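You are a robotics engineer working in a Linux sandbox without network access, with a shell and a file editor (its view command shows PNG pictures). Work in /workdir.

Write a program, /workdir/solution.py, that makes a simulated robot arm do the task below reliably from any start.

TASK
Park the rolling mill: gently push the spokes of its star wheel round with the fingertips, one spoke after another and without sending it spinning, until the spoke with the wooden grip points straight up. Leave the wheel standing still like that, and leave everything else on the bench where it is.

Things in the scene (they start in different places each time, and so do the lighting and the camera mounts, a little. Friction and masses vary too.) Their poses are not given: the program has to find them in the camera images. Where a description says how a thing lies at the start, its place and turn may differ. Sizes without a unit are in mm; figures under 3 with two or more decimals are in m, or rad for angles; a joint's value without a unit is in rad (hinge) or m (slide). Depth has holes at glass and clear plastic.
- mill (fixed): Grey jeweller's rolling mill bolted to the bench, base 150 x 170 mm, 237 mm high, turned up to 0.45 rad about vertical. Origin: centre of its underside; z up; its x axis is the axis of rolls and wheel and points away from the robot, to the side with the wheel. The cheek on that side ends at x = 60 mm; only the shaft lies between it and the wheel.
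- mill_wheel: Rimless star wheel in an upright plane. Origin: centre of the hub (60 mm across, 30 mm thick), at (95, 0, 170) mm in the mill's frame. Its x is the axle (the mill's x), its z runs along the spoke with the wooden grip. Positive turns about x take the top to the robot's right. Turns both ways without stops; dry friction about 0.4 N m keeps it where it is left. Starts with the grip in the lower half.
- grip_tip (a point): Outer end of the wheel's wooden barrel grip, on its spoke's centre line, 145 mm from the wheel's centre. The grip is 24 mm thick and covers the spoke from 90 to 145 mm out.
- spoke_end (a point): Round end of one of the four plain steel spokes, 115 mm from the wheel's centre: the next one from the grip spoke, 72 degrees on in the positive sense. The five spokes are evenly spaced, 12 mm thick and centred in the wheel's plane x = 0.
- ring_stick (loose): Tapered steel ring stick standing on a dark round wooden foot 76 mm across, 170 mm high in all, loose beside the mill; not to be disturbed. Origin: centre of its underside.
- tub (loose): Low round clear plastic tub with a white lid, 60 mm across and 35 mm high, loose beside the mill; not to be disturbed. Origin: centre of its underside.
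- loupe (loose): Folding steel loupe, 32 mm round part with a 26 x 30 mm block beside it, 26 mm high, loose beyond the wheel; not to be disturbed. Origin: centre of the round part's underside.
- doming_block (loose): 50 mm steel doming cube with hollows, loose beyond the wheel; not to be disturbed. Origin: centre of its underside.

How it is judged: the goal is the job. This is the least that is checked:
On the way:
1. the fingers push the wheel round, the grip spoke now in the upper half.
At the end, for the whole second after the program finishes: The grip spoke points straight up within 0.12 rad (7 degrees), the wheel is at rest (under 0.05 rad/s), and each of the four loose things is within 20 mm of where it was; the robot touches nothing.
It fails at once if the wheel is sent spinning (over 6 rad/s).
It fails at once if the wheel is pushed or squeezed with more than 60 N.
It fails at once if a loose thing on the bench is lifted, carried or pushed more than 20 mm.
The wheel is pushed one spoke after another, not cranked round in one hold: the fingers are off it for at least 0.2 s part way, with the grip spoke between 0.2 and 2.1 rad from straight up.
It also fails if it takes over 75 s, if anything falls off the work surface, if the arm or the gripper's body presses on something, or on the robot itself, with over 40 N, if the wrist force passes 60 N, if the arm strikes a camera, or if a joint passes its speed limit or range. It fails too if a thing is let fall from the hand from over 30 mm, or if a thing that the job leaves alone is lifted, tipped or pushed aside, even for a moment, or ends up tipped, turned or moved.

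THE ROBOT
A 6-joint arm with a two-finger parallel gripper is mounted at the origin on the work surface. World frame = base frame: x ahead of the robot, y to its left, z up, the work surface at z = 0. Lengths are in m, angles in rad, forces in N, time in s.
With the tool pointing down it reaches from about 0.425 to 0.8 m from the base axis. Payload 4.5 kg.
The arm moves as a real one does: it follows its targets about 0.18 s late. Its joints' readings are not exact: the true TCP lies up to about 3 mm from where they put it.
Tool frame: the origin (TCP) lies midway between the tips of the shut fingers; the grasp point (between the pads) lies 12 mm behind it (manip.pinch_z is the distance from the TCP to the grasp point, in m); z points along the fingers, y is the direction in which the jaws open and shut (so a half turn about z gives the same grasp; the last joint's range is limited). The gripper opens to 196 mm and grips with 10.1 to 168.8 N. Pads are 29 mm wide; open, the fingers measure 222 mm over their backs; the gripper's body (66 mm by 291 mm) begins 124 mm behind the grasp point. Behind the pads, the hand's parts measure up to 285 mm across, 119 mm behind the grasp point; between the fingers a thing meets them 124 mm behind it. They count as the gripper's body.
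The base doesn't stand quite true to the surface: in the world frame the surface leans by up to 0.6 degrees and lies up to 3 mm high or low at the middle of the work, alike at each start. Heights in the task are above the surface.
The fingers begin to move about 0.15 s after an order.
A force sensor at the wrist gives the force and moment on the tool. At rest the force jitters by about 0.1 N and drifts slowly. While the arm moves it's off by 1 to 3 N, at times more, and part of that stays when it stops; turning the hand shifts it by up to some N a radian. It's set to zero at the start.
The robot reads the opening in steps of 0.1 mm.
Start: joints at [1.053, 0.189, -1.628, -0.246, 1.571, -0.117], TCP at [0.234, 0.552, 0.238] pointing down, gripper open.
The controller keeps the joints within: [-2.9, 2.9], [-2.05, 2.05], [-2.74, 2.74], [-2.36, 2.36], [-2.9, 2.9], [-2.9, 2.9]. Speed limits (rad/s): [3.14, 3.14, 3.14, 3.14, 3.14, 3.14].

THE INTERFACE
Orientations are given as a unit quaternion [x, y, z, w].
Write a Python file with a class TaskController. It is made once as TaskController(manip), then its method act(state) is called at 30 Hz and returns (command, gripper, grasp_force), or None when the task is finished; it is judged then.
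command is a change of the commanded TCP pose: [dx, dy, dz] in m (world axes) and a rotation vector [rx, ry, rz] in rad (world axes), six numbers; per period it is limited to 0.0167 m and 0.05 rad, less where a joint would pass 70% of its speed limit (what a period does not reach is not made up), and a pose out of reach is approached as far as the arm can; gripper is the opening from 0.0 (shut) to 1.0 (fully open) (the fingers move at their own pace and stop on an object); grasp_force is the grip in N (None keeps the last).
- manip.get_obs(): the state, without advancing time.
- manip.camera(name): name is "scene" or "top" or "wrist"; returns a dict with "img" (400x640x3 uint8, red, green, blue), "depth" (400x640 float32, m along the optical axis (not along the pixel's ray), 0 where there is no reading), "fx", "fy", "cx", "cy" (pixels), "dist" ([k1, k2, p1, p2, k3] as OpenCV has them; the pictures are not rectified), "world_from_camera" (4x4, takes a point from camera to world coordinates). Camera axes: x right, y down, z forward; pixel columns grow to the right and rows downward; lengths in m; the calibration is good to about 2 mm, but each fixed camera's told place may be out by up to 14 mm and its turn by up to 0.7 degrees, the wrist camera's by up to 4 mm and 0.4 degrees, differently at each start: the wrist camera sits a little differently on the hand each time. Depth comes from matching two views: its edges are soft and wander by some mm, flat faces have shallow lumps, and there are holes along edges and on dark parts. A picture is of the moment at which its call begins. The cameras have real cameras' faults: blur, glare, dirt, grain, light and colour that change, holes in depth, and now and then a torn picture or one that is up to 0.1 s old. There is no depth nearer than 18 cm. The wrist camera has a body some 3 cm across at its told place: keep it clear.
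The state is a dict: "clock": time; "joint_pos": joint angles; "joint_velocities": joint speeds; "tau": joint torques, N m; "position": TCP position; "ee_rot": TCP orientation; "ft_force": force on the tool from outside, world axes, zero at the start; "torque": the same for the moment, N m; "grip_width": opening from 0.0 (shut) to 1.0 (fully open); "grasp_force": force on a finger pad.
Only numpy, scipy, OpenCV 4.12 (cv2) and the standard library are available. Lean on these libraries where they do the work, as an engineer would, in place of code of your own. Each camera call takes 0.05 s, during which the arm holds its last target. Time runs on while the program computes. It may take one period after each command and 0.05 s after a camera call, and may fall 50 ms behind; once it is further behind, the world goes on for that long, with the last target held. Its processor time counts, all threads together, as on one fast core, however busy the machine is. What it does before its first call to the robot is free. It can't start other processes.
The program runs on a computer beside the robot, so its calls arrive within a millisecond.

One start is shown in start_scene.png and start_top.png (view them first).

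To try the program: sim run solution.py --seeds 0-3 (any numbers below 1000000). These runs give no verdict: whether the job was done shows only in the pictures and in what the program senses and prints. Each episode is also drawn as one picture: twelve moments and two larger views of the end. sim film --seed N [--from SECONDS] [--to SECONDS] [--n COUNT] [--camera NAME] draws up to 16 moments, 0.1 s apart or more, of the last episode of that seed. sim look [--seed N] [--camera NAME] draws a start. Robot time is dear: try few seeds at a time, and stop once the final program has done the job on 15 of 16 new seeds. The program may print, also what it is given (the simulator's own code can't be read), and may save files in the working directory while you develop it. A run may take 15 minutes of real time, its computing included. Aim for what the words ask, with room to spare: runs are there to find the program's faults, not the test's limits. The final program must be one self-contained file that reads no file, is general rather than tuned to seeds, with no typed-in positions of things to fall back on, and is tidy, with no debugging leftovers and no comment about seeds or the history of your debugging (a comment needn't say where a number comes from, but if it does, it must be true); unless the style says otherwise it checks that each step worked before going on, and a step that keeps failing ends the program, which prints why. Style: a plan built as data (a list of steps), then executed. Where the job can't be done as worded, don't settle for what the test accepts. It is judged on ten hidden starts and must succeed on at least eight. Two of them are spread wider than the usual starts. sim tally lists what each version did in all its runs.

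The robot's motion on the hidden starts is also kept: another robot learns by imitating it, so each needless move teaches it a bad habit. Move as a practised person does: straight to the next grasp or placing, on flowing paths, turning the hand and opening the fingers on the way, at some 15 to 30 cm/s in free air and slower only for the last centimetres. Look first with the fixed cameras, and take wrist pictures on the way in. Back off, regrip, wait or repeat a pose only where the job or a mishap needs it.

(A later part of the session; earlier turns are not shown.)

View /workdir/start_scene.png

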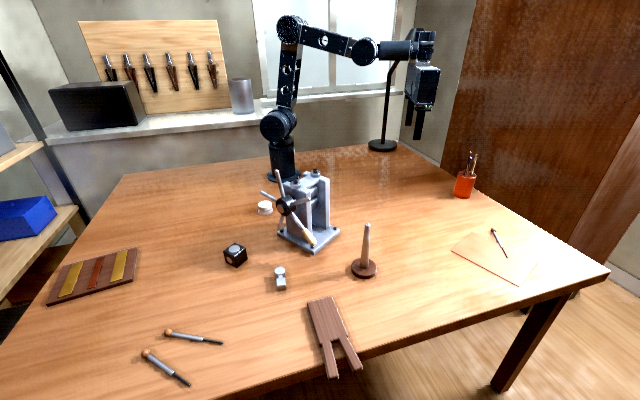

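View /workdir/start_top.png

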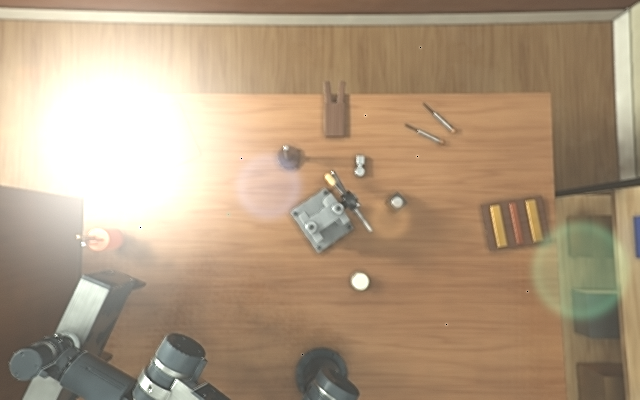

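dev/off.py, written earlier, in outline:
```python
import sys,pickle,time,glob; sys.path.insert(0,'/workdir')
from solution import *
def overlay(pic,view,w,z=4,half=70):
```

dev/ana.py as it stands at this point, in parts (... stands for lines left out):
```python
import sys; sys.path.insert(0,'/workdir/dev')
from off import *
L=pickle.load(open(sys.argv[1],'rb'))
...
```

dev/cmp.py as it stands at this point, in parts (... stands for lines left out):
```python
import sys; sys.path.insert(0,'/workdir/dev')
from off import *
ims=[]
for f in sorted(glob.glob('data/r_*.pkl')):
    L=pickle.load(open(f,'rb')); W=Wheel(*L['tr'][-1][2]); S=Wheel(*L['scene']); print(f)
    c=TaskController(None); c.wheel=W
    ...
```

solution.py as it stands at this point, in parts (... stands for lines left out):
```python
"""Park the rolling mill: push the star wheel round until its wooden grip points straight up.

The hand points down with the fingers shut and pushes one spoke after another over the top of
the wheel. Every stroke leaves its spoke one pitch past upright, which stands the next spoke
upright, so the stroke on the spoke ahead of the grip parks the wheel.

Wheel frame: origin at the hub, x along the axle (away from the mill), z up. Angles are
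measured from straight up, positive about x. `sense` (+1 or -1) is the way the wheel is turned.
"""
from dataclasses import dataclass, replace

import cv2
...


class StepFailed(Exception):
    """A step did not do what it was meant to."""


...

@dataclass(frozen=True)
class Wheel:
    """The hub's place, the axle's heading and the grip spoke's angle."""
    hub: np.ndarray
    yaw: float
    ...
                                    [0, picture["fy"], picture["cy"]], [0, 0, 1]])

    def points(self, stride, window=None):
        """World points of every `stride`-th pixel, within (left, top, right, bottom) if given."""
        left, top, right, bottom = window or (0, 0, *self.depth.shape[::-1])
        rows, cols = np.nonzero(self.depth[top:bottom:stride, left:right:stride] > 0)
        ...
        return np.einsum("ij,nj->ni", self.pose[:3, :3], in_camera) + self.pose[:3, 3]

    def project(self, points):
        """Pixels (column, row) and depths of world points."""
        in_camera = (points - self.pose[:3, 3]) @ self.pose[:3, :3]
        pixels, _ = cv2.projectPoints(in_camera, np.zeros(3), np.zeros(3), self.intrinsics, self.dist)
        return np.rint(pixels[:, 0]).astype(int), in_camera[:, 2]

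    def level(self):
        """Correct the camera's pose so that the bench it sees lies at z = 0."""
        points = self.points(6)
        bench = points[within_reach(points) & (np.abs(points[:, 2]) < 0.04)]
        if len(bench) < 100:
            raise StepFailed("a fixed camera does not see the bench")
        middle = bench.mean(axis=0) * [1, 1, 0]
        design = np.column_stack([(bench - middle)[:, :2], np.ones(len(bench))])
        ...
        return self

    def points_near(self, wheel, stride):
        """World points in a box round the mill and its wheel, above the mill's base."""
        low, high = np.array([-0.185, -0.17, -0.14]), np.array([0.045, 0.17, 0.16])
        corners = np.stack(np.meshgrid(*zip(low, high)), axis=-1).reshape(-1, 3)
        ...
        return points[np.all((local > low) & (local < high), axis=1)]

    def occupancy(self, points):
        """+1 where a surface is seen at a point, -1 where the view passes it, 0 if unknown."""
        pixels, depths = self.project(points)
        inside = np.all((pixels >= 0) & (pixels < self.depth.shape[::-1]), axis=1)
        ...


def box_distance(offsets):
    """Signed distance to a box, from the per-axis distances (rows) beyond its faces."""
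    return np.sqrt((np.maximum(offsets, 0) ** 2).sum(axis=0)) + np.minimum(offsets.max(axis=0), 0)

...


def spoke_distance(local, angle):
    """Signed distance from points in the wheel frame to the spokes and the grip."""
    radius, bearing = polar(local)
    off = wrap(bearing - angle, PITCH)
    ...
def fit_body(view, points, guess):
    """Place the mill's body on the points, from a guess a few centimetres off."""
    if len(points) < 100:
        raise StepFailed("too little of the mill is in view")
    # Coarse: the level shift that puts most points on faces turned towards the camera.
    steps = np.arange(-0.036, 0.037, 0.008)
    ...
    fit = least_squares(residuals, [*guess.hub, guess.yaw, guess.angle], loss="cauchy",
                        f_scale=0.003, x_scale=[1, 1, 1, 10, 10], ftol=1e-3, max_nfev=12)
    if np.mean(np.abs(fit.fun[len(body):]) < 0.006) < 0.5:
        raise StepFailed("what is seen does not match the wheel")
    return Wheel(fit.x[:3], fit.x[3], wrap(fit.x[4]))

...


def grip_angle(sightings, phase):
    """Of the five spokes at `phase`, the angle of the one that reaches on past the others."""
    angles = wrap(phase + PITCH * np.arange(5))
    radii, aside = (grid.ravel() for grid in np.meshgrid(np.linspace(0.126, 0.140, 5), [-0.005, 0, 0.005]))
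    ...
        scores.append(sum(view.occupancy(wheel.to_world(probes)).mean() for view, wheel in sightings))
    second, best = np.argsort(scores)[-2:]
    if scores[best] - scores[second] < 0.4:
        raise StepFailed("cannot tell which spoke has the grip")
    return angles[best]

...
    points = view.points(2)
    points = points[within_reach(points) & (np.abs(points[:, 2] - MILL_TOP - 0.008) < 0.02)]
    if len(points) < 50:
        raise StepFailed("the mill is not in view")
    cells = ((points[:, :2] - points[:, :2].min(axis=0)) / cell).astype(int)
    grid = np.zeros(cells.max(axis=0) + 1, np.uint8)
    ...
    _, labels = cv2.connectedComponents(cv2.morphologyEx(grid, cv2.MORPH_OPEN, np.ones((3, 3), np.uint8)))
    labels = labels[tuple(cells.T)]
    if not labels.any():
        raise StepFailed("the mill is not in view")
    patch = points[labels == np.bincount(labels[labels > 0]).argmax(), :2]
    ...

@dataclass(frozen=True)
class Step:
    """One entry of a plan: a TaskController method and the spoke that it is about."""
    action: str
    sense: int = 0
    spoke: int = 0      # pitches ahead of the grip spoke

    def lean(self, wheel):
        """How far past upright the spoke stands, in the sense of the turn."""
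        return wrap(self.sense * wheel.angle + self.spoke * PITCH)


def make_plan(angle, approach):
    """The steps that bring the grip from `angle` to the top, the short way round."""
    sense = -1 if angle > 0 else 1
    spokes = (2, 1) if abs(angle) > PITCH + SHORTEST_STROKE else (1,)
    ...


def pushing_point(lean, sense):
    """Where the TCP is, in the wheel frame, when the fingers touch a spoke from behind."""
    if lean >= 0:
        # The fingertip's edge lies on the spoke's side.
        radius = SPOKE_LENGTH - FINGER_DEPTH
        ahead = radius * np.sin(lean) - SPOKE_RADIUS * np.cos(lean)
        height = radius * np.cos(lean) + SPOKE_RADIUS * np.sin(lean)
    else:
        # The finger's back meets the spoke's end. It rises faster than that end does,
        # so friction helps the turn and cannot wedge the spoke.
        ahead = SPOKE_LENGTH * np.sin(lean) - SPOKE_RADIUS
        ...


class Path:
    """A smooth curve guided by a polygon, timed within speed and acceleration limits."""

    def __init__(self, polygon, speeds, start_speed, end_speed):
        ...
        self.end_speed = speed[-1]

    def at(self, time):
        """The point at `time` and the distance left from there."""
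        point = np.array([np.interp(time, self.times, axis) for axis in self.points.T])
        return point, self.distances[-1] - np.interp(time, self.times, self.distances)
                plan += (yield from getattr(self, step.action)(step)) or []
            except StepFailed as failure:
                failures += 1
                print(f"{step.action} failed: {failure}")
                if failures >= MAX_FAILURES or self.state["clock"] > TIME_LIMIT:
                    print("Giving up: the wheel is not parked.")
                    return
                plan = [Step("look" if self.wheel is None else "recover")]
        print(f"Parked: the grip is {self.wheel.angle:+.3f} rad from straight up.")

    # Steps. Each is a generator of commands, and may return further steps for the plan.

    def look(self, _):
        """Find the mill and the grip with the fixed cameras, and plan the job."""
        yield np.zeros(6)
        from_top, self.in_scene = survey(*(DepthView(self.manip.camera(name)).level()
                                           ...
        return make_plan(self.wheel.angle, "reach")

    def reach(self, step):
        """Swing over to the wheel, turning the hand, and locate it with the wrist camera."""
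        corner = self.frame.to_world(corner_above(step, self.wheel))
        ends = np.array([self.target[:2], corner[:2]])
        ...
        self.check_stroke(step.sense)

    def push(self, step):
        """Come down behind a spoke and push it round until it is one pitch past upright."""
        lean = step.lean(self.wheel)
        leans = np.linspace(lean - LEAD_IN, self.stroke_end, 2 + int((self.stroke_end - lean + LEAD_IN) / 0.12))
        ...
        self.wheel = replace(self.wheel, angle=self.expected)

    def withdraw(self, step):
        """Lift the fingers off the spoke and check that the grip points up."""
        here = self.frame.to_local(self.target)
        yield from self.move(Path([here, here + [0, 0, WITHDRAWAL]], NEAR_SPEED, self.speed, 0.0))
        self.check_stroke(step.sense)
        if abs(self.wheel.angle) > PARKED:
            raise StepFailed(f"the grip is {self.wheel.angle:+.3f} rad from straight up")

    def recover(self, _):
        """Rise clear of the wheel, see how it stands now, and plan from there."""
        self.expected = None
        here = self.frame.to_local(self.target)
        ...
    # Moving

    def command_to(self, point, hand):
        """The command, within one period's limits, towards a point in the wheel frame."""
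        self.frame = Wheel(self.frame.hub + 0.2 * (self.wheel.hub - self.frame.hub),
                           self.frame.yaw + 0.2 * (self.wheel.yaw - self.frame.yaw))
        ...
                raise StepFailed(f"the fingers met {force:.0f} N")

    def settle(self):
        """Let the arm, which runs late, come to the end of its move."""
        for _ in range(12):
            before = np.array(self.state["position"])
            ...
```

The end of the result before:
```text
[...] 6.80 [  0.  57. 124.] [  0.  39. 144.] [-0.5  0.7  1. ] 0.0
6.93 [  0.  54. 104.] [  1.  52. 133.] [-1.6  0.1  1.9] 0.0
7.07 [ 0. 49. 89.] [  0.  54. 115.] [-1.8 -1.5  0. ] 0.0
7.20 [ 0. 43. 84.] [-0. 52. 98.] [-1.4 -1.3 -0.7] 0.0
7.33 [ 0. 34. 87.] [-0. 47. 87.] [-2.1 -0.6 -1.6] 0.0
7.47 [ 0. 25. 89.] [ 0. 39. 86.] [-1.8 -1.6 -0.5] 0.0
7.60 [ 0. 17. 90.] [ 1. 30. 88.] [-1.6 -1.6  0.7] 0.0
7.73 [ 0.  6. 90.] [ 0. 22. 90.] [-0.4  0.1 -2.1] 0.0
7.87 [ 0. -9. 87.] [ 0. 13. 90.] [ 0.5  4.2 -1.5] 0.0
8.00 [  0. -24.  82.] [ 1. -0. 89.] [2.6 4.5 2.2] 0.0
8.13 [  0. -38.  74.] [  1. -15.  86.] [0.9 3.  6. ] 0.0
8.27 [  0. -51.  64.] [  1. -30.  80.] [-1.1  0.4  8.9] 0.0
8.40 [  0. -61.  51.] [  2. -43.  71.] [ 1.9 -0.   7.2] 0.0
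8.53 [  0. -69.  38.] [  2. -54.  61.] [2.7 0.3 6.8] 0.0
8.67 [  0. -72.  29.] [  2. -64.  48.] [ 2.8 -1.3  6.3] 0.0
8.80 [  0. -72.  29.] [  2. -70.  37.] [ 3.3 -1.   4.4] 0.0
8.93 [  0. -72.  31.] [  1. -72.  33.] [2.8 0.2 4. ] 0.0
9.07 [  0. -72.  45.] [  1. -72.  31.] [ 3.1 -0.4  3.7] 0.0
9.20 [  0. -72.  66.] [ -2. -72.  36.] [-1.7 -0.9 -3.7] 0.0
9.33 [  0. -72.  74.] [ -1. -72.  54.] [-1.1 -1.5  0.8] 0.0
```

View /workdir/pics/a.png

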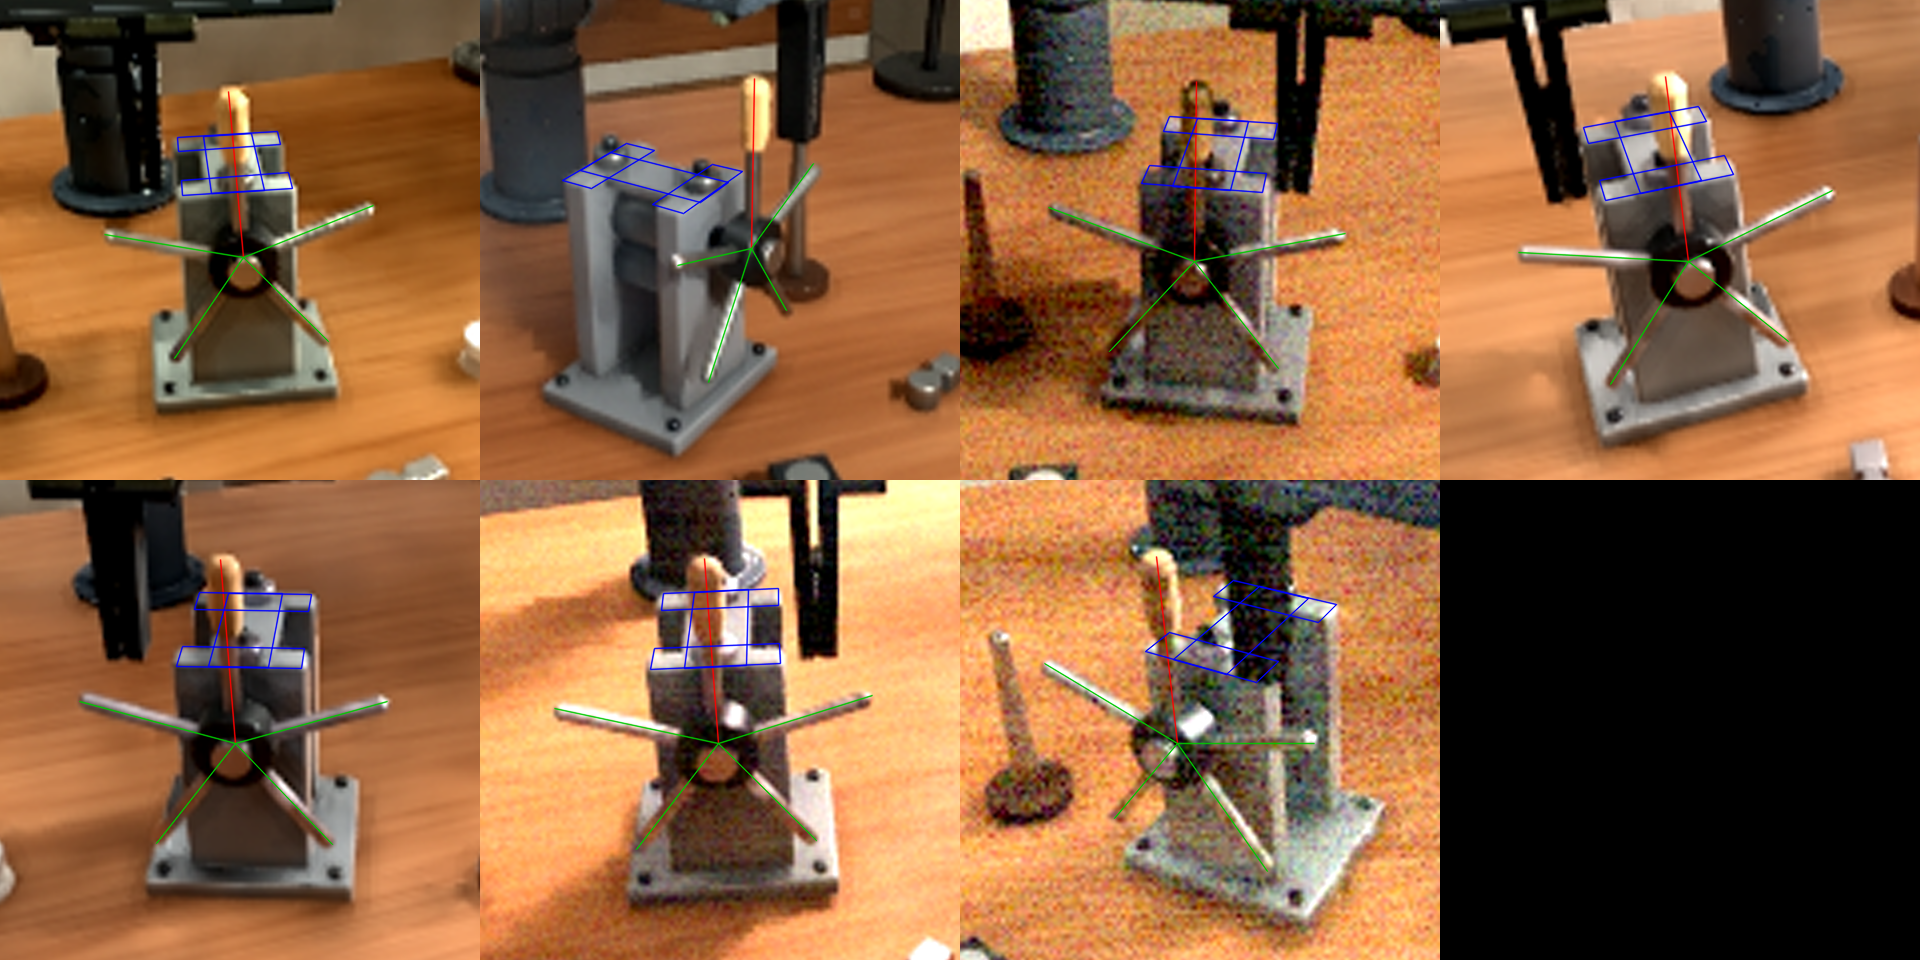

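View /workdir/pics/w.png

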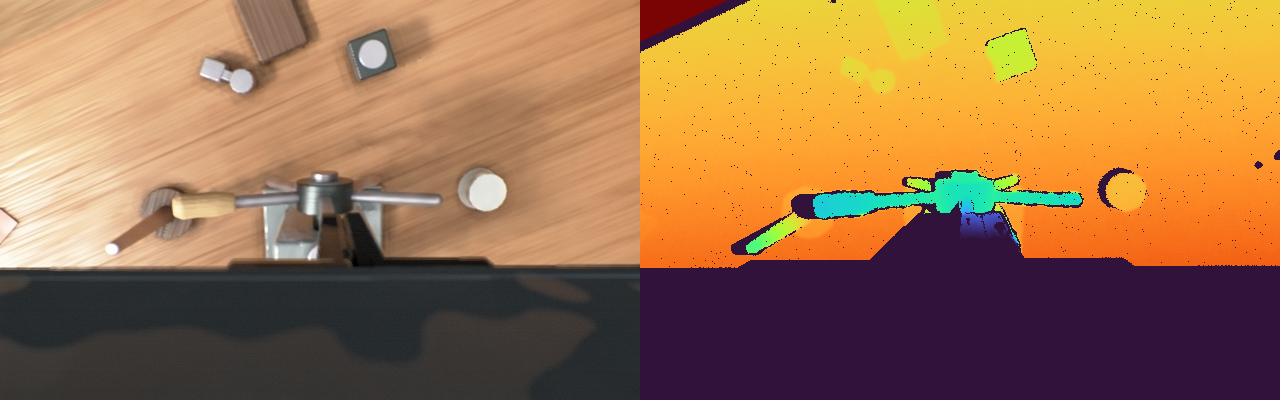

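```bash
cd /workdir; cat > solution.py <<'E'
"""Park the rolling mill: push the star wheel round until its wooden grip points straight up.

The hand points down with the fingers shut and pushes one spoke after another over the top of
the wheel. Every stroke leaves its spoke one pitch past upright, which stands the next spoke
upright, so the stroke on the spoke ahead of the grip parks the wheel. All strokes end in the
same place, so what the cameras see after one corrects the next.

Wheel frame: origin at the hub, x along the axle (away from the mill), z up. Angles are
measured from straight up, positive about x. `sense` (+1 or -1) is the way the wheel is turned.
"""
from contextlib import suppress
from dataclasses import dataclass, replace

import cv2
import numpy as np
from scipy.interpolate import BSpline
from scipy.optimize import least_squares
from scipy.spatial.transform import Rotation

# Wheel and mill (m, rad)
PITCH = 2 * np.pi / 5
HUB_IN_MILL = np.array([0.095, 0.0, 0.170])
HUB_RADIUS, HUB_HALF_THICKNESS = 0.030, 0.015
SPOKE_LENGTH, SPOKE_RADIUS = 0.115, 0.006
GRIP_FROM, GRIP_TO, GRIP_RADIUS = 0.090, 0.145, 0.012
MILL_TOP = 0.213            # flat top of the cheeks and of the bridge between them
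CHEEK = ((0.045, 0.0, MILL_TOP / 2), (0.015, 0.046, MILL_TOP / 2))      # centre, half size
BRIDGE = ((0.0, 0.0, MILL_TOP - 0.008), (0.060, 0.022, 0.008))

# Strokes (m, rad)
FINGER_HALF = 0.013         # from the TCP to the back of a shut finger
FINGER_DEPTH = 0.025        # how far inside a spoke's end the fingertip pushes
LEAD_IN = 0.22              # a stroke starts this far behind its spoke
SHORTEST_STROKE = 0.15      # a spoke with less to go is passed over for the next one
CLEARANCE = 0.028           # of the fingertip above the spokes that it crosses
TURN_IN = 0.035             # a push takes over this far before the corner above its spoke
WITHDRAWAL = 0.045

# Motion (m, rad, s, N)
PERIOD = 1 / 30
MAX_SHIFT, MAX_TURN = 0.016, 0.045      # per command
TRAVEL_SPEED, NEAR_SPEED, PUSH_SPEED, TOUCH_SPEED, SETTLED_SPEED = 0.28, 0.19, 0.12, 0.06, 0.03
ACCELERATION = 0.8
SHUT, SHUT_FORCE = 0.0, 20.0
WRIST_LOOKS = (0.15, 0.10, 0.05, 0.01)  # distances before the end of the reach

# Checks (rad, N, s)
PARKED = 0.06               # from straight up
STROKE_TOLERANCE = 0.20     # between the planned and the seen end of a stroke
MAX_FORCE = 20.0
MAX_FAILURES = 5
LAST_RETRY = 60.0


class StepFailed(Exception):
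    """A step did not do what it was meant to."""


def wrap(angle, period=2 * np.pi):
    return (angle + period / 2) % period - period / 2


def yaw_matrix(yaw):
    c, s = np.cos(yaw), np.sin(yaw)
    return np.array([[c, -s, 0.0], [s, c, 0.0], [0.0, 0.0, 1.0]])


# ------------------------------------------------------------------------ model of the mill

@dataclass(frozen=True)
class Wheel:
    """The hub's place, the axle's heading and the grip spoke's angle."""
    hub: np.ndarray
    yaw: float
    angle: float = 0.0

    def to_local(self, points):
        return (points - self.hub) @ yaw_matrix(self.yaw)

    def to_world(self, points):
        return points @ yaw_matrix(self.yaw).T + self.hub


def polar(local):
    return np.hypot(local[:, 1], local[:, 2]), np.arctan2(-local[:, 1], local[:, 2])


def box_distance(offsets):
    """Signed distance to a box, from the per-axis distances (rows) beyond its faces."""
    return np.sqrt((np.maximum(offsets, 0) ** 2).sum(axis=0)) + np.minimum(offsets.max(axis=0), 0)


def body_distance(local):
    """Signed distance from points in the wheel frame to the cheeks, the bridge and the hub."""
    folded = np.abs(local + HUB_IN_MILL)
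    parts = [box_distance((np.abs(folded - centre) - half).T) for centre, half in (CHEEK, BRIDGE)]
    parts.append(box_distance(np.array([np.abs(local[:, 0]) - HUB_HALF_THICKNESS,
                                        np.hypot(local[:, 1], local[:, 2]) - HUB_RADIUS])))
    return np.min(parts, axis=0)


def spoke_distance(local, angle):
    """Signed distance from points in the wheel frame to the spokes and the grip."""
    radius, bearing = polar(local)
    off = wrap(bearing - angle, PITCH)
    along, across = radius * np.cos(off), np.hypot(radius * np.sin(off), local[:, 0])
    steel = np.hypot(np.maximum(along - SPOKE_LENGTH + SPOKE_RADIUS, 0), across) - SPOKE_RADIUS
    wood = box_distance(np.array([np.maximum(GRIP_FROM - along, along - GRIP_TO),
                                  across - GRIP_RADIUS]))
    return np.where(np.abs(wrap(bearing - angle)) < PITCH / 2, np.minimum(steel, wood), steel)


def among_spokes(local):
    """Which points in the wheel frame lie in the ring that the spokes sweep."""
    radius, _ = polar(local)
    return (np.abs(local[:, 0]) < 0.018) & (radius > HUB_RADIUS + 0.012) & (radius < GRIP_TO)


# ------------------------------------------------------------------------------- perception

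class DepthView:
    """One depth picture and the pose of its camera."""

    def __init__(self, picture):
        self.depth = picture["depth"]
        self.size = self.depth.shape[::-1]
        self.pose = np.array(picture["world_from_camera"], dtype=float)
        self.dist = np.asarray(picture["dist"], dtype=float)
        self.intrinsics = np.array([[picture["fx"], 0, picture["cx"]],
                                    [0, picture["fy"], picture["cy"]], [0, 0, 1]])

    def points(self, stride, window=None):
        """World points of every `stride`-th pixel, within (left, top, right, bottom) if given."""
        left, top, right, bottom = window or (0, 0, *self.size)
        rows, cols = np.nonzero(self.depth[top:bottom:stride, left:right:stride] > 0)
        if not len(rows):
            return np.empty((0, 3))
        rows, cols = rows * stride + top, cols * stride + left
        pixels = np.column_stack([cols, rows]).astype(np.float32)[:, None]
        rays = cv2.undistortPoints(pixels, self.intrinsics, self.dist)[:, 0]
        in_camera = np.column_stack([rays, np.ones(len(rays))]) * self.depth[rows, cols, None]
        return np.einsum("ij,nj->ni", self.pose[:3, :3], in_camera) + self.pose[:3, 3]

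    def project(self, points):
        """Pixels (column, row) and depths of world points."""
        in_camera = (points - self.pose[:3, 3]) @ self.pose[:3, :3]
        rays = np.clip(in_camera / in_camera[:, 2:], -1.3, 1.3)     # the lens model's useful range
        pixels, _ = cv2.projectPoints(rays, np.zeros(3), np.zeros(3), self.intrinsics, self.dist)
        return np.rint(pixels[:, 0]).astype(int), in_camera[:, 2]

    def level(self):
        """Correct the camera's pose so that the bench it sees lies at z = 0."""
        points = self.points(6)
        bench = points[in_work_area(points) & (np.abs(points[:, 2]) < 0.04)]
        if len(bench) < 100:
            raise StepFailed("a fixed camera does not see the bench")
        middle = bench.mean(axis=0) * [1, 1, 0]
        design = np.column_stack([(bench - middle)[:, :2], np.ones(len(bench))])
        slope_x, slope_y, height = least_squares(
            lambda plane: design @ plane - bench[:, 2], np.zeros(3), jac=lambda _: design,
            loss="cauchy", f_scale=0.004).x
        turn = Rotation.from_rotvec([-slope_y, slope_x, 0.0]).as_matrix()
        self.pose[:3, :3] = turn @ self.pose[:3, :3]
        self.pose[:3, 3] = turn @ (self.pose[:3, 3] - middle - [0, 0, height]) + middle
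        return self

    def points_near(self, wheel, stride=1):
        """World points in a box round the mill and its wheel, above the mill's base."""
        low, high = np.array([-0.185, -0.17, -0.14]), np.array([0.05, 0.17, 0.16])
        corners = np.stack(np.meshgrid(*zip(low, high)), axis=-1).reshape(-1, 3)
        pixels = np.clip(self.project(wheel.to_world(corners))[0], 0, self.size)
        points = self.points(stride, (*pixels.min(axis=0), *pixels.max(axis=0)))
        local = wheel.to_local(points)
        points = points[np.all((local > low) & (local < high), axis=1)]
        if len(points) < 100:
            raise StepFailed("too little of the mill is in view")
        return points

    def occupancy(self, points):
        """+1 where a surface is seen at a point, -1 where the view passes it, 0 if unknown."""
        pixels, depths = self.project(points)
        inside = np.all((pixels >= 0) & (pixels < self.size), axis=1)
        seen = np.zeros(len(points))
        seen[inside] = self.depth[pixels[inside, 1], pixels[inside, 0]]
        behind = seen - depths
        return np.where(seen > 0, 1.0 * (np.abs(behind + 0.005) < 0.022) - (behind > 0.030), 0.0)


def in_work_area(points):
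    distance = np.hypot(points[:, 0], points[:, 1])
    return (distance > 0.22) & (distance < 0.85) & (points[:, 0] > 0.5 * distance)


def thin_out(points, count):
    return points[::max(1, len(points) // count)]


def find_mill(view):
    """A first guess of the pose: the largest patch at the height of the mill's top."""
    points = view.points(1)
    points = points[in_work_area(points) & (np.abs(points[:, 2] - MILL_TOP - 0.008) < 0.02)]
    if len(points) < 50:
        raise StepFailed("the mill is not in view")
    cells = tuple(((points[:, :2] - points[:, :2].min(axis=0)) / 0.008).astype(int).T)
    grid = np.zeros(np.max(cells, axis=1) + 1, np.uint8)
    grid[cells] = 1
    _, labels = cv2.connectedComponents(cv2.morphologyEx(grid, cv2.MORPH_OPEN, np.ones((3, 3))))
    if not labels.any():
        raise StepFailed("the mill is not in view")
    patch = np.argwhere(labels == np.bincount(labels[labels > 0]).argmax())
    patch = (patch + 0.5) * 0.008 + points[:, :2].min(axis=0)
    centre = patch.mean(axis=0)
    axis = np.linalg.eigh(np.cov(patch.T))[1][:, 1]
    axis *= np.sign(axis @ centre)      # the wheel is on the side away from the robot
    yaw = np.arctan2(axis[1], axis[0])
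    return Wheel(np.append(centre, 0.0) + yaw_matrix(yaw) @ HUB_IN_MILL, yaw)


def slide_into_place(view, points, guess, distance):
    """Shift the guess level until most points lie on faces turned towards the camera."""
    steps = np.arange(-0.040, 0.041, 0.008)
    shifts = np.stack(np.meshgrid(steps, steps, [0.0]), axis=-1).reshape(-1, 1, 3)
    sample = thin_out(points, 150)
    to_camera = view.pose[:3, 3] - guess.hub
    on, before = (distance(guess.to_local(each - shifts).reshape(-1, 3)).reshape(len(shifts), -1)
                  for each in (sample, sample + 0.012 * to_camera / np.linalg.norm(to_camera)))
    score = np.sum(np.exp(-(on / 0.006) ** 2) * (before > on), axis=1)
    return replace(guess, hub=guess.hub + shifts[score.argmax(), 0])


def fit_body(view, guess):
    """Place the mill's body in a view, from a guess a few centimetres off."""
    points = view.points_near(guess)
    guess = slide_into_place(view, points, guess, body_distance)
    sample = thin_out(points, 600)
    pose = least_squares(lambda p: body_distance(Wheel(p[:3], p[3]).to_local(sample)),
                         [*guess.hub, guess.yaw], loss="cauchy", f_scale=0.004,
                         x_scale=[1, 1, 1, 10], ftol=1e-3, max_nfev=30).x
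    return Wheel(pose[:3], pose[3])


def spoke_phase(points, wheel):
    """The angle of the spoke that stands nearest to `wheel.angle`."""
    local = wheel.to_local(points)
    radius, bearing = polar(local[among_spokes(local)])
    return wheel.angle + np.angle(np.sum(radius * np.exp(5j * (bearing - wheel.angle)))) / 5


def grip_evidence(view, wheel):
    """From +1 to -1: is there wood beyond the steel spokes' length at `wheel.angle`?"""
    along, aside = np.meshgrid(np.linspace(0.126, 0.140, 5), [-0.005, 0.0, 0.005])
    upright = np.column_stack([np.zeros(along.size), aside.ravel(), along.ravel()])
    return view.occupancy(wheel.to_world(Rotation.from_euler("x", wheel.angle).apply(upright))).mean()


def find_grip(sightings, phase):
    """Of the five spokes at `phase`, the angle of the one that reaches on past the others."""
    angles = wrap(phase + PITCH * np.arange(5))
    scores = [sum(grip_evidence(view, replace(wheel, angle=angle)) for view, wheel in sightings)
              for angle in angles]
    second, best = np.argsort(scores)[-2:]
    if scores[best] - scores[second] < 0.4:
        raise StepFailed("cannot tell which spoke has the grip")
    return angles[best]


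def fit_wheel(view, points, guess):
    """Refine the pose and the angle together, and check that the picture bears them out."""
    on_spokes = among_spokes(guess.to_local(points))
    body, spokes = thin_out(points[~on_spokes], 300), thin_out(points[on_spokes], 300)
    if len(spokes) < 40 or len(body) < 40:
        raise StepFailed("too little of the wheel is in view")

    def residuals(p):
        placed = Wheel(p[:3], p[3])
        return np.concatenate([body_distance(placed.to_local(body)),
                               spoke_distance(placed.to_local(spokes), p[4])])

    fit = least_squares(residuals, [*guess.hub, guess.yaw, spoke_phase(points, guess)], loss="cauchy",
                        f_scale=0.003, x_scale=[1, 1, 1, 10, 10], ftol=1e-3, max_nfev=15)
    wheel = Wheel(fit.x[:3], fit.x[3], wrap(fit.x[4]))
    if np.mean(np.abs(fit.fun[len(body):]) < 0.006) < 0.5 or abs(wheel.yaw - guess.yaw) > 0.15:
        raise StepFailed("what is seen does not match the wheel")
    if grip_evidence(view, wheel) < -0.7:
        raise StepFailed("the grip is not where it should be")
    return wheel


def survey(top, scene, first):
    """The wheel where each fixed camera sees it, starting from a guess in the view `first`."""
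    from_top = fit_body(top, fit_body(first, find_mill(first)))
    from_scene = fit_body(scene, from_top)
    points = scene.points_near(from_scene)
    angle = find_grip([(top, from_top), (scene, from_scene)], spoke_phase(points, from_scene))
    return from_top, fit_wheel(scene, points, replace(from_scene, angle=angle))


# --------------------------------------------------------------------------------- planning

@dataclass(frozen=True)
class Step:
    """One entry of a plan: a TaskController method and the spoke that it is about."""
    action: str
    sense: int = 0
    spoke: int = 0      # pitches ahead of the grip spoke

    def lean(self, wheel):
        """How far past upright the spoke stands, in the sense of the turn."""
        return wrap(self.sense * wheel.angle + self.spoke * PITCH)


def make_plan(angle, approach):
    """The steps that bring the grip from `angle` to the top, the short way round."""
    if abs(angle) <= PARKED:
        return []
    sense = -1 if angle > 0 else 1
    spokes = (2, 1) if abs(angle) > PITCH + SHORTEST_STROKE else (1,)
    plan = []
    for spoke in spokes:
        plan += [Step("cross" if plan else approach, sense, spoke), Step("push", sense, spoke)]
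    return plan + [Step("withdraw", sense)]


def pushing_point(lean, sense):
    """Where the TCP is, in the wheel frame, when the fingers touch a spoke from behind."""
    if lean >= 0:
        # The fingertip's edge lies on the spoke's side.
        radius = SPOKE_LENGTH - FINGER_DEPTH
        ahead = radius * np.sin(lean) - SPOKE_RADIUS * np.cos(lean)
        height = radius * np.cos(lean) + SPOKE_RADIUS * np.sin(lean)
    else:
        # The finger's back meets the spoke's end. It rises faster than that end does,
        # so friction helps the turn instead of wedging the spoke.
        ahead = SPOKE_LENGTH * np.sin(lean) - SPOKE_RADIUS
        height = SPOKE_LENGTH * np.cos(lean) - FINGER_DEPTH + 0.015 * lean
    return np.array([0.0, -sense * (ahead - FINGER_HALF), height])


def corner_above(step, wheel):
    """The corner, clear of all spokes, round which the fingers come down behind a spoke."""
    start = pushing_point(step.lean(wheel) - LEAD_IN, step.sense)
    lengths = np.array([GRIP_TO] + 4 * [SPOKE_LENGTH]) + SPOKE_RADIUS
    highest = np.max(lengths * np.cos(wheel.angle + PITCH * np.arange(5)))
    return np.array([0.0, start[1] + step.sense * 0.012, highest + CLEARANCE])


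def short_of(corner, origin):
    """Where a push takes over on the way from `origin` to `corner`."""
    way = corner - origin
    return corner - way * TURN_IN / max(np.linalg.norm(way), 2 * TURN_IN)


class Path:
    """A smooth curve guided by a polygon, timed within speed and acceleration limits."""

    def __init__(self, polygon, speeds, start_speed, end_speed):
        count = len(polygon)
        degree = min(2, count - 1)
        knots = np.r_[np.zeros(degree), np.linspace(0, 1, count - degree + 1), np.ones(degree)]
        curve = BSpline(knots, np.column_stack([polygon, np.broadcast_to(speeds, count)]), degree)
        samples = curve(np.linspace(0, 1, 300))
        self.points, speed = samples[:, :3], samples[:, 3]
        chords = np.diff(self.points, axis=0)
        lengths = np.maximum(np.linalg.norm(chords, axis=1), 1e-9)
        self.distances = np.r_[0, np.cumsum(lengths)]

        bend = np.linalg.norm(np.diff(chords / lengths[:, None], axis=0), axis=1) / lengths[1:]
        speed[1:-1] = np.minimum(speed[1:-1], np.sqrt(ACCELERATION / np.maximum(bend, 1e-6)))
        speed[0], speed[-1] = start_speed, end_speed
        gain = 2 * ACCELERATION * self.distances
        speeding_up = np.minimum.accumulate(speed ** 2 - gain) + gain
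        slowing_down = np.minimum.accumulate((speed ** 2 + gain)[::-1])[::-1] - gain
        speed = np.sqrt(np.maximum(np.minimum(speeding_up, slowing_down), 1e-8))
        self.times = np.r_[0, np.cumsum(2 * lengths / (speed[1:] + speed[:-1]))]
        self.end_speed = speed[-1]

    def at(self, time):
        """The point at `time` and the distance left from there."""
        point = np.array([np.interp(time, self.times, axis) for axis in self.points.T])
        return point, self.distances[-1] - np.interp(time, self.times, self.distances)


# -------------------------------------------------------------------------------- execution

class TaskController:
    def __init__(self, manip):
        self.manip = manip
        self.state = None
        self.wheel = None           # best estimate, in the arm's frame
        self.frame = None           # the frame that paths run in; eases towards self.wheel
        self.in_scene = None        # the wheel where the scene camera sees it
        self.wrist_poses = []       # hub and yaw from each good wrist picture
        self.angles = []            # grip angles seen since the wheel was last touched
        self.stroke_end = PITCH     # commanded lean that leaves a spoke one pitch past upright
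        self.unchecked = None       # the last push, until its result has been seen
        self.target = None          # commanded TCP position
        self.hand = None            # commanded TCP orientation
        self.speed = 0.0            # of the target, at the end of the last path
        self.program = self.run()

    def act(self, state):
        self.state = state
        command = next(self.program, None)
        return None if command is None else (command, SHUT, SHUT_FORCE)

    def run(self):
        """Execute the plan; after a failed step, get clear, look again and plan anew."""
        self.target = np.array(self.state["position"], dtype=float)
        self.hand = Rotation.from_quat(self.state["ee_rot"])
        plan, failures = [Step("look")], 0
        while plan:
            step = plan.pop(0)
            try:
                plan += (yield from getattr(self, step.action)(step)) or []
            except StepFailed as failure:
                failures += 1
                print(f"{step.action} failed: {failure}")
                if failures >= MAX_FAILURES or self.state["clock"] > LAST_RETRY:
                    if self.wheel is not None:
                        yield from self.rise_clear()
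                    print("Giving up: the wheel is not known to be parked.")
                    return
                plan = [Step("look" if self.wheel is None else "recover")]
        print(f"Parked: the grip is {self.wheel.angle:+.3f} rad from straight up.")

    # Steps. Each is a generator of commands, and may return further steps for the plan.

    def look(self, _):
        """Find the mill and the grip with the fixed cameras, and plan the job."""
        yield from self.settle()
        top, scene = (DepthView(self.manip.camera(name)).level() for name in ("top", "scene"))
        try:
            from_top, self.in_scene = survey(top, scene, first=top)
        except StepFailed:
            from_top, self.in_scene = survey(top, scene, first=scene)
        self.wheel = self.frame = replace(self.in_scene, hub=(from_top.hub + self.in_scene.hub) / 2)
        self.angles = [self.wheel.angle]
        return make_plan(self.wheel.angle, "reach")

    def reach(self, step):
        """Swing over to the wheel, turning the hand, and locate it with the wrist camera."""
        corner = self.frame.to_world(corner_above(step, self.wheel))
        ends = np.array([self.target[:2], corner[:2]])
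        outwards = ends.sum(axis=0) / np.linalg.norm(ends.sum(axis=0))
        bend = np.append(outwards * np.linalg.norm(ends, axis=1).mean(), corner[2] + 0.02)
        polygon = self.frame.to_local(np.array([self.target, bend, short_of(corner, bend)]))
        path = Path(polygon, [TRAVEL_SPEED, TRAVEL_SPEED, NEAR_SPEED], self.speed, NEAR_SPEED)
        yield from self.follow(path, [(left, self.look_from_wrist) for left in WRIST_LOOKS])
        self.check_ready()

    def cross(self, step):
        """Lift off and pass over the spokes to the next one, checking the last push on the way."""
        here, corner = self.frame.to_local(self.target), corner_above(step, self.wheel)
        apex = np.array([0.0, here[1] + 0.1 * (corner[1] - here[1]), corner[2]])
        path = Path([here, apex, short_of(corner, apex)], NEAR_SPEED, self.speed, PUSH_SPEED)
        yield from self.follow(path, [(0.05, self.look_from_scene), (0.01, self.look_from_wrist)])
        self.check_push()

    def push(self, step):
        """Come down behind a spoke and push it round until it is one pitch past upright."""
        lean = step.lean(self.wheel)
        first = min(lean, self.stroke_end) - LEAD_IN
        leans = np.linspace(first, self.stroke_end, 2 + int((self.stroke_end - first) / 0.12))
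        polygon = [self.frame.to_local(self.target), corner_above(step, self.wheel),
                   *(pushing_point(each, step.sense) for each in leans)]
        speeds = [NEAR_SPEED, NEAR_SPEED,
                  *np.interp(np.abs(leans - lean), [0.08, 0.25], [TOUCH_SPEED, PUSH_SPEED])]
        yield from self.follow(Path(polygon, speeds, self.speed, 0.0))
        yield from self.settle()
        self.unchecked, self.angles = step, []
        self.wheel = replace(self.wheel, angle=step.sense * (1 - step.spoke) * PITCH)

    def withdraw(self, _):
        """Lift the fingers off the spoke and check that the grip points up."""
        here = self.frame.to_local(self.target)
        yield from self.follow(Path([here, here + [0, 0, WITHDRAWAL]], NEAR_SPEED, self.speed, 0.0))
        self.look_from_scene()
        self.look_from_wrist()
        self.check_push()
        if abs(self.wheel.angle) > PARKED:
            raise StepFailed(f"the grip is {self.wheel.angle:+.3f} rad from straight up")

    def recover(self, _):
        """Rise clear of the wheel, see how it stands now, and plan from there."""
        yield from self.rise_clear()
        scene = DepthView(self.manip.camera("scene")).level()
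        wrist = DepthView(self.manip.camera("wrist"))
        phase = spoke_phase(self.without_fingers(scene, self.in_scene), self.in_scene)
        angle = find_grip([(scene, self.in_scene), (wrist, self.wheel)], phase)
        self.unchecked, self.angles, self.wheel = None, [], replace(self.wheel, angle=angle)
        self.look_from_scene()
        self.look_from_wrist()
        self.check_ready()
        return make_plan(self.wheel.angle, "cross")

    # Checks

    def check_ready(self):
        if not self.wrist_poses or not self.angles:
            raise StepFailed("the wheel was not found from close by")
        if self.state["grip_width"] > 0.02:
            raise StepFailed("the fingers did not shut")

    def check_push(self):
        """Compare where the last push left its spoke with the plan, and correct the next one."""
        step, self.unchecked = self.unchecked, None
        if step is None:
            return
        if not self.angles:
            raise StepFailed("the grip is not seen where the push should have left it")
        overshoot = step.lean(self.wheel) - PITCH
        if abs(overshoot) > STROKE_TOLERANCE:
            raise StepFailed(f"the push left the spoke {overshoot:+.2f} rad off")
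        self.stroke_end = np.clip(self.stroke_end - overshoot, PITCH - 0.15, PITCH + 0.15)

    # Looking. A picture that does not show the wheel clearly is left out.

    def without_fingers(self, view, seen, stride=1):
        """The points of a view that has the wheel at `seen`, less those of the fingers."""
        points = view.points_near(seen, stride)
        from_tip = seen.to_local(points) - self.wheel.to_local(np.asarray(self.state["position"]))
        return points[(np.abs(from_tip[:, :2]).max(axis=1) > 0.03) | (from_tip[:, 2] < -0.008)]

    def note_angle(self, angle):
        self.angles.append(self.wheel.angle + wrap(angle - self.wheel.angle))
        self.wheel = replace(self.wheel, angle=np.median(self.angles))

    def look_from_scene(self):
        """Measure the wheel's angle."""
        with suppress(StepFailed):
            view = DepthView(self.manip.camera("scene")).level()
            guess = replace(self.in_scene, angle=self.wheel.angle)
            self.note_angle(fit_wheel(view, self.without_fingers(view, guess), guess).angle)

    def look_from_wrist(self):
        """Measure the wheel's angle and place; the median outvotes a late or torn picture."""
        def distance(local):
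            return np.minimum(body_distance(local), spoke_distance(local, self.wheel.angle))

        with suppress(StepFailed):
            view = DepthView(self.manip.camera("wrist"))
            points = self.without_fingers(view, self.wheel, stride=4)
            seen = fit_wheel(view, points, slide_into_place(view, points, self.wheel, distance))
            self.note_angle(seen.angle)
            if self.unchecked is None:      # a push is corrected in the frame that it was made in
                self.wrist_poses.append([*seen.hub, seen.yaw])
                pose = np.median(self.wrist_poses, axis=0)
                self.wheel = replace(self.wheel, hub=pose[:3], yaw=pose[3])

    # Moving

    def command_to(self, point, hand):
        """The command, within one period's limits, towards a point in the wheel frame."""
        self.frame = Wheel(self.frame.hub + 0.2 * (self.wheel.hub - self.frame.hub),
                           self.frame.yaw + 0.2 * (self.wheel.yaw - self.frame.yaw))
        shift = self.frame.to_world(point) - self.target
        shift *= MAX_SHIFT / max(np.linalg.norm(shift), MAX_SHIFT)
        turn = (hand * self.hand.inv()).as_rotvec()
        turn *= MAX_TURN / max(np.linalg.norm(turn), MAX_TURN)
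        self.target = self.target + shift
        self.hand = Rotation.from_rotvec(turn) * self.hand
        return np.concatenate([shift, turn])

    def follow(self, path, looks=(), max_force=MAX_FORCE):
        """Run along a path, lining up the hand; `looks` holds (distance left, method) pairs."""
        looks, first_hand, time, clock = list(looks), self.hand, 0.0, self.state["clock"]
        while time < path.times[-1]:
            time += np.clip(self.state["clock"] - clock, PERIOD, 2 * PERIOD)
            clock = self.state["clock"]
            point, left = path.at(time)
            # Fingers down, jaws in the wheel's plane, wrist camera on the side away from the mill.
            turn = (Rotation.from_euler("xz", [np.pi, self.frame.yaw]) * first_hand.inv()).as_rotvec()
            share = (1 - np.cos(np.pi * min(1.0, time / path.times[-1]))) / 2
            yield self.command_to(point, Rotation.from_rotvec(share * turn) * first_hand)
            force = np.linalg.norm(self.state["ft_force"])
            if force > max_force:
                raise StepFailed(f"the hand met {force:.0f} N")
            if looks and left < looks[0][0]:
                looks.pop(0)[1]()
        self.speed = path.end_speed

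    def settle(self):
        """Let the arm, which runs late, come to the end of its move."""
        for _ in range(12):
            before = np.array(self.state["position"])
            yield np.zeros(6)
            if np.linalg.norm(self.state["position"] - before) < SETTLED_SPEED * PERIOD:
                return

    def rise_clear(self):
        """From where the fingers really are, which takes off any load, rise above the grip."""
        here = self.frame.to_local(np.asarray(self.state["position"]))
        above = np.array([here[0], here[1], max(here[2] + 0.001, GRIP_TO + CLEARANCE)])
        yield from self.follow(Path([here, above], NEAR_SPEED, 0.0, 0.0), max_force=np.inf)
        yield from self.settle()
E
cat > dev/replay.py <<'E'
import sys; sys.path.insert(0,'/workdir/dev')
from off import *
import solution, copy
class M:
    def camera(s,n): return s.p
rng=np.random.default_rng(0)
for f in sorted(glob.glob('data/r_*.pkl')):
    L=pickle.load(open(f,'rb')); W=Wheel(*L['tr'][-1][2]); S=Wheel(*L['scene']); print(f)
    top,sc=[DepthView(L['pics'][i][2]).level() for i in (0,1)]
    for nm,first in (('top',top),('scene',sc)):
        t=time.process_time()
        try:
            a,b=survey(top,sc,first); g=find_mill(first)
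            print('  survey',nm,'guess dyaw %.2f'%(g.yaw-b.yaw),np.round(b.hub-S.hub,4),round(b.angle,3),'ev',[np.round([grip_evidence(v,replace(w,angle=b.angle+k*PITCH)) for k in range(5)],1).tolist() for v,w in((top,a),(sc,b))],'%dms'%((time.process_time()-t)*1e3))
        except StepFailed as e: print('  survey',nm,'FAIL',e)
    m=M(); c=TaskController(m); c.in_scene=S
    for n,st,p in L['pics'][2:]:
        if n!='wrist': continue
        a=[t[2] for t in L['tr'] if t[0]['clock']<=st['clock']+.01 and t[2]][-1][2]
        c.state=st; m.p=p; out=[]; t=time.process_time()
        for i in range(12):
            e=.025 if st['clock']<4 else .01
            c.wheel=Wheel(W.hub+rng.uniform(-1,1,3)*[e,e,.004],W.yaw+rng.uniform(-.04,.04),a+rng.uniform(-.08,.08)); c.angles=[]; c.wrist_poses=[]
            c.look_from_wrist()
            if c.angles: out.append([*W.to_local(c.wheel.hub)*1e3,c.wheel.yaw-W.yaw,c.wheel.angle-a])
        print('  wrist t=%.2f ok %d'%(st['clock'],len(out)),*([np.round(np.mean(out,0),3),np.round(np.ptp(out,axis=0),3)] if out else []),'%dms'%((time.process_time()-t)*1e3/12))
E
python3 -c "
import numpy as np; np.set_printoptions(suppress=True,linewidth=200); exec(open('dev/replay.py').read())"
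```

```text
data/r_+0.510_+0.030.pkl
  survey top guess dyaw -0.04 [ 0.0001 -0.001   0.0007] -3.115 ev [[0.0, -1.0, -0.9, -0.6, -1.0], [1.0, -1.0, -1.0, -1.0, -1.0]] 154ms
  survey scene FAIL cannot tell which spoke has the grip
  wrist t=1.60 ok 12 [-0.559 -0.113  0.027  0.005 -0.005] [1.385 0.73  0.446 0.008 0.152] 22ms
  wrist t=1.82 ok 12 [-0.356 -0.24   0.416 -0.002 -0.023] [1.032 0.505 0.289 0.007 0.007] 21ms
  wrist t=2.07 ok 12 [0.418 0.176 0.19  0.001 0.01 ] [0.825 3.325 0.766 0.034 0.099] 19ms
  wrist t=2.28 ok 12 [ 1.513 -0.792 -0.074 -0.009  0.004] [0.467 0.813 0.281 0.012 0.004] 19ms
  wrist t=6.43 ok 12 [ 3.096 -0.211 -1.028  0.018  0.02 ] [0.333 0.385 0.209 0.005 0.002] 22ms
  wrist t=9.40 ok 12 [ 3.191  0.129 -0.402  0.012 -0.018] [0.078 0.32  0.101 0.004 0.002] 21ms
  wrist t=9.90 ok 12 [ 3.128  0.11  -0.462  0.012 -0.018] [0.071 0.37  0.269 0.005 0.003] 22ms
data/r_+0.520_+0.070.pkl
  survey top guess dyaw -0.15 [-0.0007  0.0002 -0.0001] 2.553 ev [[0.0, 0.0, -0.9, -0.7, -1.0], [1.0, -1.0, -1.0, -0.9, -0.9]] 150ms
  survey scene guess dyaw -0.20 [-0.0004 -0.0001 -0.0001] 2.556 ev [[0.0, 0.0, -0.9, -0.7, -1.0], [1.0, -1.0, -1.0, -0.9, -0.8]] 141ms
  wrist t=1.97 ok 12 [-0.201  1.032 -2.232  0.001 -0.026] [0.562 1.791 1.16  0.02  0.016] 14ms
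  wrist t=2.22 ok 12 [-0.301  0.173 -0.061 -0.007 -0.026] [0.312 0.49  0.259 0.01  0.004] 24ms
  wrist t=2.47 ok 12 [ 0.033 -0.021  0.019 -0.007 -0.023] [0.199 0.383 0.434 0.007 0.004] 22ms
  wrist t=2.68 ok 12 [-0.005  0.006  0.2    0.    -0.027] [0.18  0.517 0.364 0.008 0.004] 26ms
  wrist t=6.07 ok 12 [-0.15  -0.051  0.199 -0.001 -0.032] [0.3   0.353 0.321 0.004 0.002] 22ms
  wrist t=9.03 ok 12 [-0.265 -0.692  0.176  0.002 -0.017] [0.118 0.37  0.248 0.002 0.003] 22ms
  wrist t=9.53 ok 12 [-0.449 -0.521  0.142  0.003 -0.015] [0.133 0.359 0.366 0.005 0.003] 20ms
data/r_+0.600_-0.020.pkl
  survey top guess dyaw -0.21 [-0.     -0.0002 -0.0004] 2.49 ev [[0.6, -0.9, -0.9, -0.4, -1.0], [1.0, -1.0, -1.0, -0.6, -0.9]] 134ms
  survey scene guess dyaw 0.42 [ 0.     -0.0003 -0.0004] 2.49 ev [[0.6, -0.9, -0.8, -0.4, -1.0], [1.0, -1.0, -1.0, -0.6, -0.9]] 116ms
  wrist t=2.37 ok 12 [-0.371  0.608 -0.365 -0.007  0.025] [0.365 0.273 0.19  0.005 0.002] 19ms
  wrist t=2.62 ok 12 [-0.21   1.184  0.006  0.002  0.032] [0.699 0.67  0.248 0.009 0.005] 19ms
  wrist t=2.87 ok 12 [ 0.354 -1.458  0.451 -0.002  0.015] [0.198 0.448 0.173 0.01  0.006] 19ms
  wrist t=3.08 ok 12 [ 0.354 -0.72   0.16   0.     0.02 ] [0.266 0.862 0.199 0.012 0.011] 20ms
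  wrist t=6.43 ok 12 [ 0.559 -0.553 -0.95   0.004 -0.005] [0.298 0.425 0.248 0.007 0.002] 20ms
  wrist t=9.33 ok 12 [ 0.04  -0.817 -0.73   0.007  0.004] [0.148 0.473 0.273 0.004 0.003] 20ms
  wrist t=9.83 ok 12 [-0.028 -0.827 -0.762  0.008  0.007] [0.349 0.291 0.279 0.003 0.002] 20ms
data/r_+0.610_-0.170.pkl
  survey top guess dyaw 0.16 [-0.     -0.0004  0.0002] -1.817 ev [[0.4, -0.5, -1.0, -0.9, 0.2], [0.7, -0.5, -0.9, -1.0, -0.3]] 135ms
  survey scene guess dyaw 0.16 [ 0.0001 -0.0007  0.0005] -1.817 ev [[0.5, -0.5, -1.0, -1.0, 0.1], [0.7, -0.5, -0.9, -1.0, -0.4]] 126ms
  wrist t=2.97 ok 12 [-0.166  0.668 -0.702 -0.005 -0.013] [0.082 0.281 0.21  0.006 0.003] 21ms
  wrist t=3.22 ok 12 [-0.054  0.225 -0.282 -0.002 -0.011] [0.165 0.342 0.264 0.006 0.003] 22ms
  wrist t=3.50 ok 12 [-0.071 -0.448  0.151  0.003 -0.009] [0.214 0.409 0.307 0.007 0.003] 22ms
  wrist t=3.72 ok 12 [ 0.219 -1.239  0.303  0.013 -0.01 ] [0.185 0.457 0.298 0.007 0.002] 24ms
  wrist t=11.07 ok 12 [ 0.15  -0.402  0.896  0.011  0.006] [0.324 0.439 0.304 0.004 0.003] 21ms
data/r_+0.620_-0.030.pkl
  survey top guess dyaw -0.12 [0.0002 0.0004 0.0001] -1.916 ev [[0.7, -1.0, -0.9, -1.0, 0.0], [1.0, -1.0, -0.7, -1.0, -0.5]] 140ms
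  survey scene guess dyaw -0.18 [0.0001 0.0001 0.    ] -1.915 ev [[0.8, -1.0, -0.9, -1.0, 0.0], [1.0, -1.0, -0.7, -1.0, -0.5]] 138ms
  wrist t=2.33 ok 12 [ 0.38   0.226 -0.551 -0.006  0.002] [1.268 0.926 0.224 0.008 0.004] 21ms
  wrist t=2.58 ok 12 [-0.648  0.038 -0.359 -0.006  0.006] [1.597 0.606 0.294 0.012 0.007] 22ms
  wrist t=2.83 ok 12 [-0.239 -0.524  0.204  0.004  0.   ] [0.279 0.53  0.249 0.007 0.004] 20ms
  wrist t=3.05 ok 12 [ 0.634 -0.924  0.591  0.008 -0.001] [0.275 0.537 0.353 0.011 0.004] 22ms
  wrist t=5.77 ok 12 [ 0.787 -0.222 -0.617  0.017  0.013] [0.345 0.408 0.248 0.005 0.002] 19ms
  wrist t=8.63 ok 12 [ 0.665 -0.013  0.206  0.014  0.   ] [0.2   0.298 0.162 0.002 0.001] 18ms
  wrist t=9.13 ok 12 [ 0.306 -0.044  0.239  0.011  0.   ] [0.191 0.267 0.264 0.004 0.002] 19ms
data/r_+0.620_-0.100.pkl
  survey top guess dyaw 0.09 [-0.0001  0.0001  0.    ] 2.118 ev [[1.0, 0.1, -1.0, -0.8, -1.0], [1.0, -0.7, -1.0, -0.7, -1.0]] 128ms
  survey scene guess dyaw 1.05 [-0.0003  0.0002 -0.0004] 2.116 ev [[-0.5, 0.0, -1.0, -1.0, -1.0], [1.0, -0.7, -1.0, -0.7, -1.0]] 154ms
  wrist t=2.63 ok 12 [-0.52   0.303 -0.449 -0.001 -0.01 ] [1.91  0.21  0.154 0.004 0.012] 23ms
  wrist t=2.88 ok 12 [-0.67   1.067  0.084  0.005 -0.002] [1.205 3.51  0.942 0.036 0.051] 19ms
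  wrist t=3.13 ok 12 [ 0.255 -0.652  0.175  0.    -0.021] [0.357 0.874 0.176 0.013 0.009] 19ms
  wrist t=3.35 ok 12 [ 0.322 -0.746  0.469  0.016 -0.016] [0.297 0.829 0.176 0.011 0.007] 21ms
  wrist t=6.27 ok 12 [ 0.728 -1.077 -0.487  0.011 -0.004] [0.35  0.459 0.202 0.008 0.004] 21ms
  wrist t=9.27 ok 12 [ 0.629 -1.951 -0.497  0.011  0.019] [0.147 0.395 0.19  0.006 0.004] 23ms
  wrist t=9.77 ok 12 [ 0.534 -1.836 -0.505  0.013  0.02 ] [0.108 0.204 0.208 0.004 0.002] 19ms
data/r_+0.630_-0.120.pkl
  survey top guess dyaw 0.04 [-0.0001 -0.0002 -0.0001] 2.075 ev [[0.3, 0.0, -1.0, -0.9, -1.0], [0.7, -0.9, -1.0, -1.0, -1.0]] 142ms
  survey scene guess dyaw 0.19 [-0.0001 -0.0003 -0.0001] 2.075 ev [[-0.1, 0.0, -1.0, -0.9, -1.0], [0.7, -0.9, -1.0, -1.0, -1.0]] 136ms
  wrist t=2.70 ok 12 [ 0.94  -0.362 -0.707 -0.01   0.052] [0.42  0.342 0.453 0.004 0.005] 21ms
  wrist t=2.95 ok 12 [ 0.451 -0.044 -0.328 -0.005  0.05 ] [0.776 0.433 0.355 0.01  0.007] 21ms
  wrist t=3.20 ok 12 [-0.312 -0.47   0.285  0.006  0.039] [0.59  0.619 0.141 0.01  0.005] 20ms
  wrist t=3.42 ok 12 [-0.395 -1.268  3.13   0.004  0.032] [ 0.647  6.116 15.073  0.019  0.044] 24ms
  wrist t=6.30 ok 12 [-0.354 -0.561 -0.325  0.008  0.031] [0.315 0.315 0.368 0.009 0.003] 23ms
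  wrist t=9.13 ok 12 [-0.259 -1.299 -0.399  0.005  0.019] [0.104 0.348 0.154 0.005 0.003] 20ms
  wrist t=9.63 ok 12 [-0.242 -1.305 -0.504  0.007  0.018] [0.154 0.428 0.188 0.004 0.003] 21ms
```

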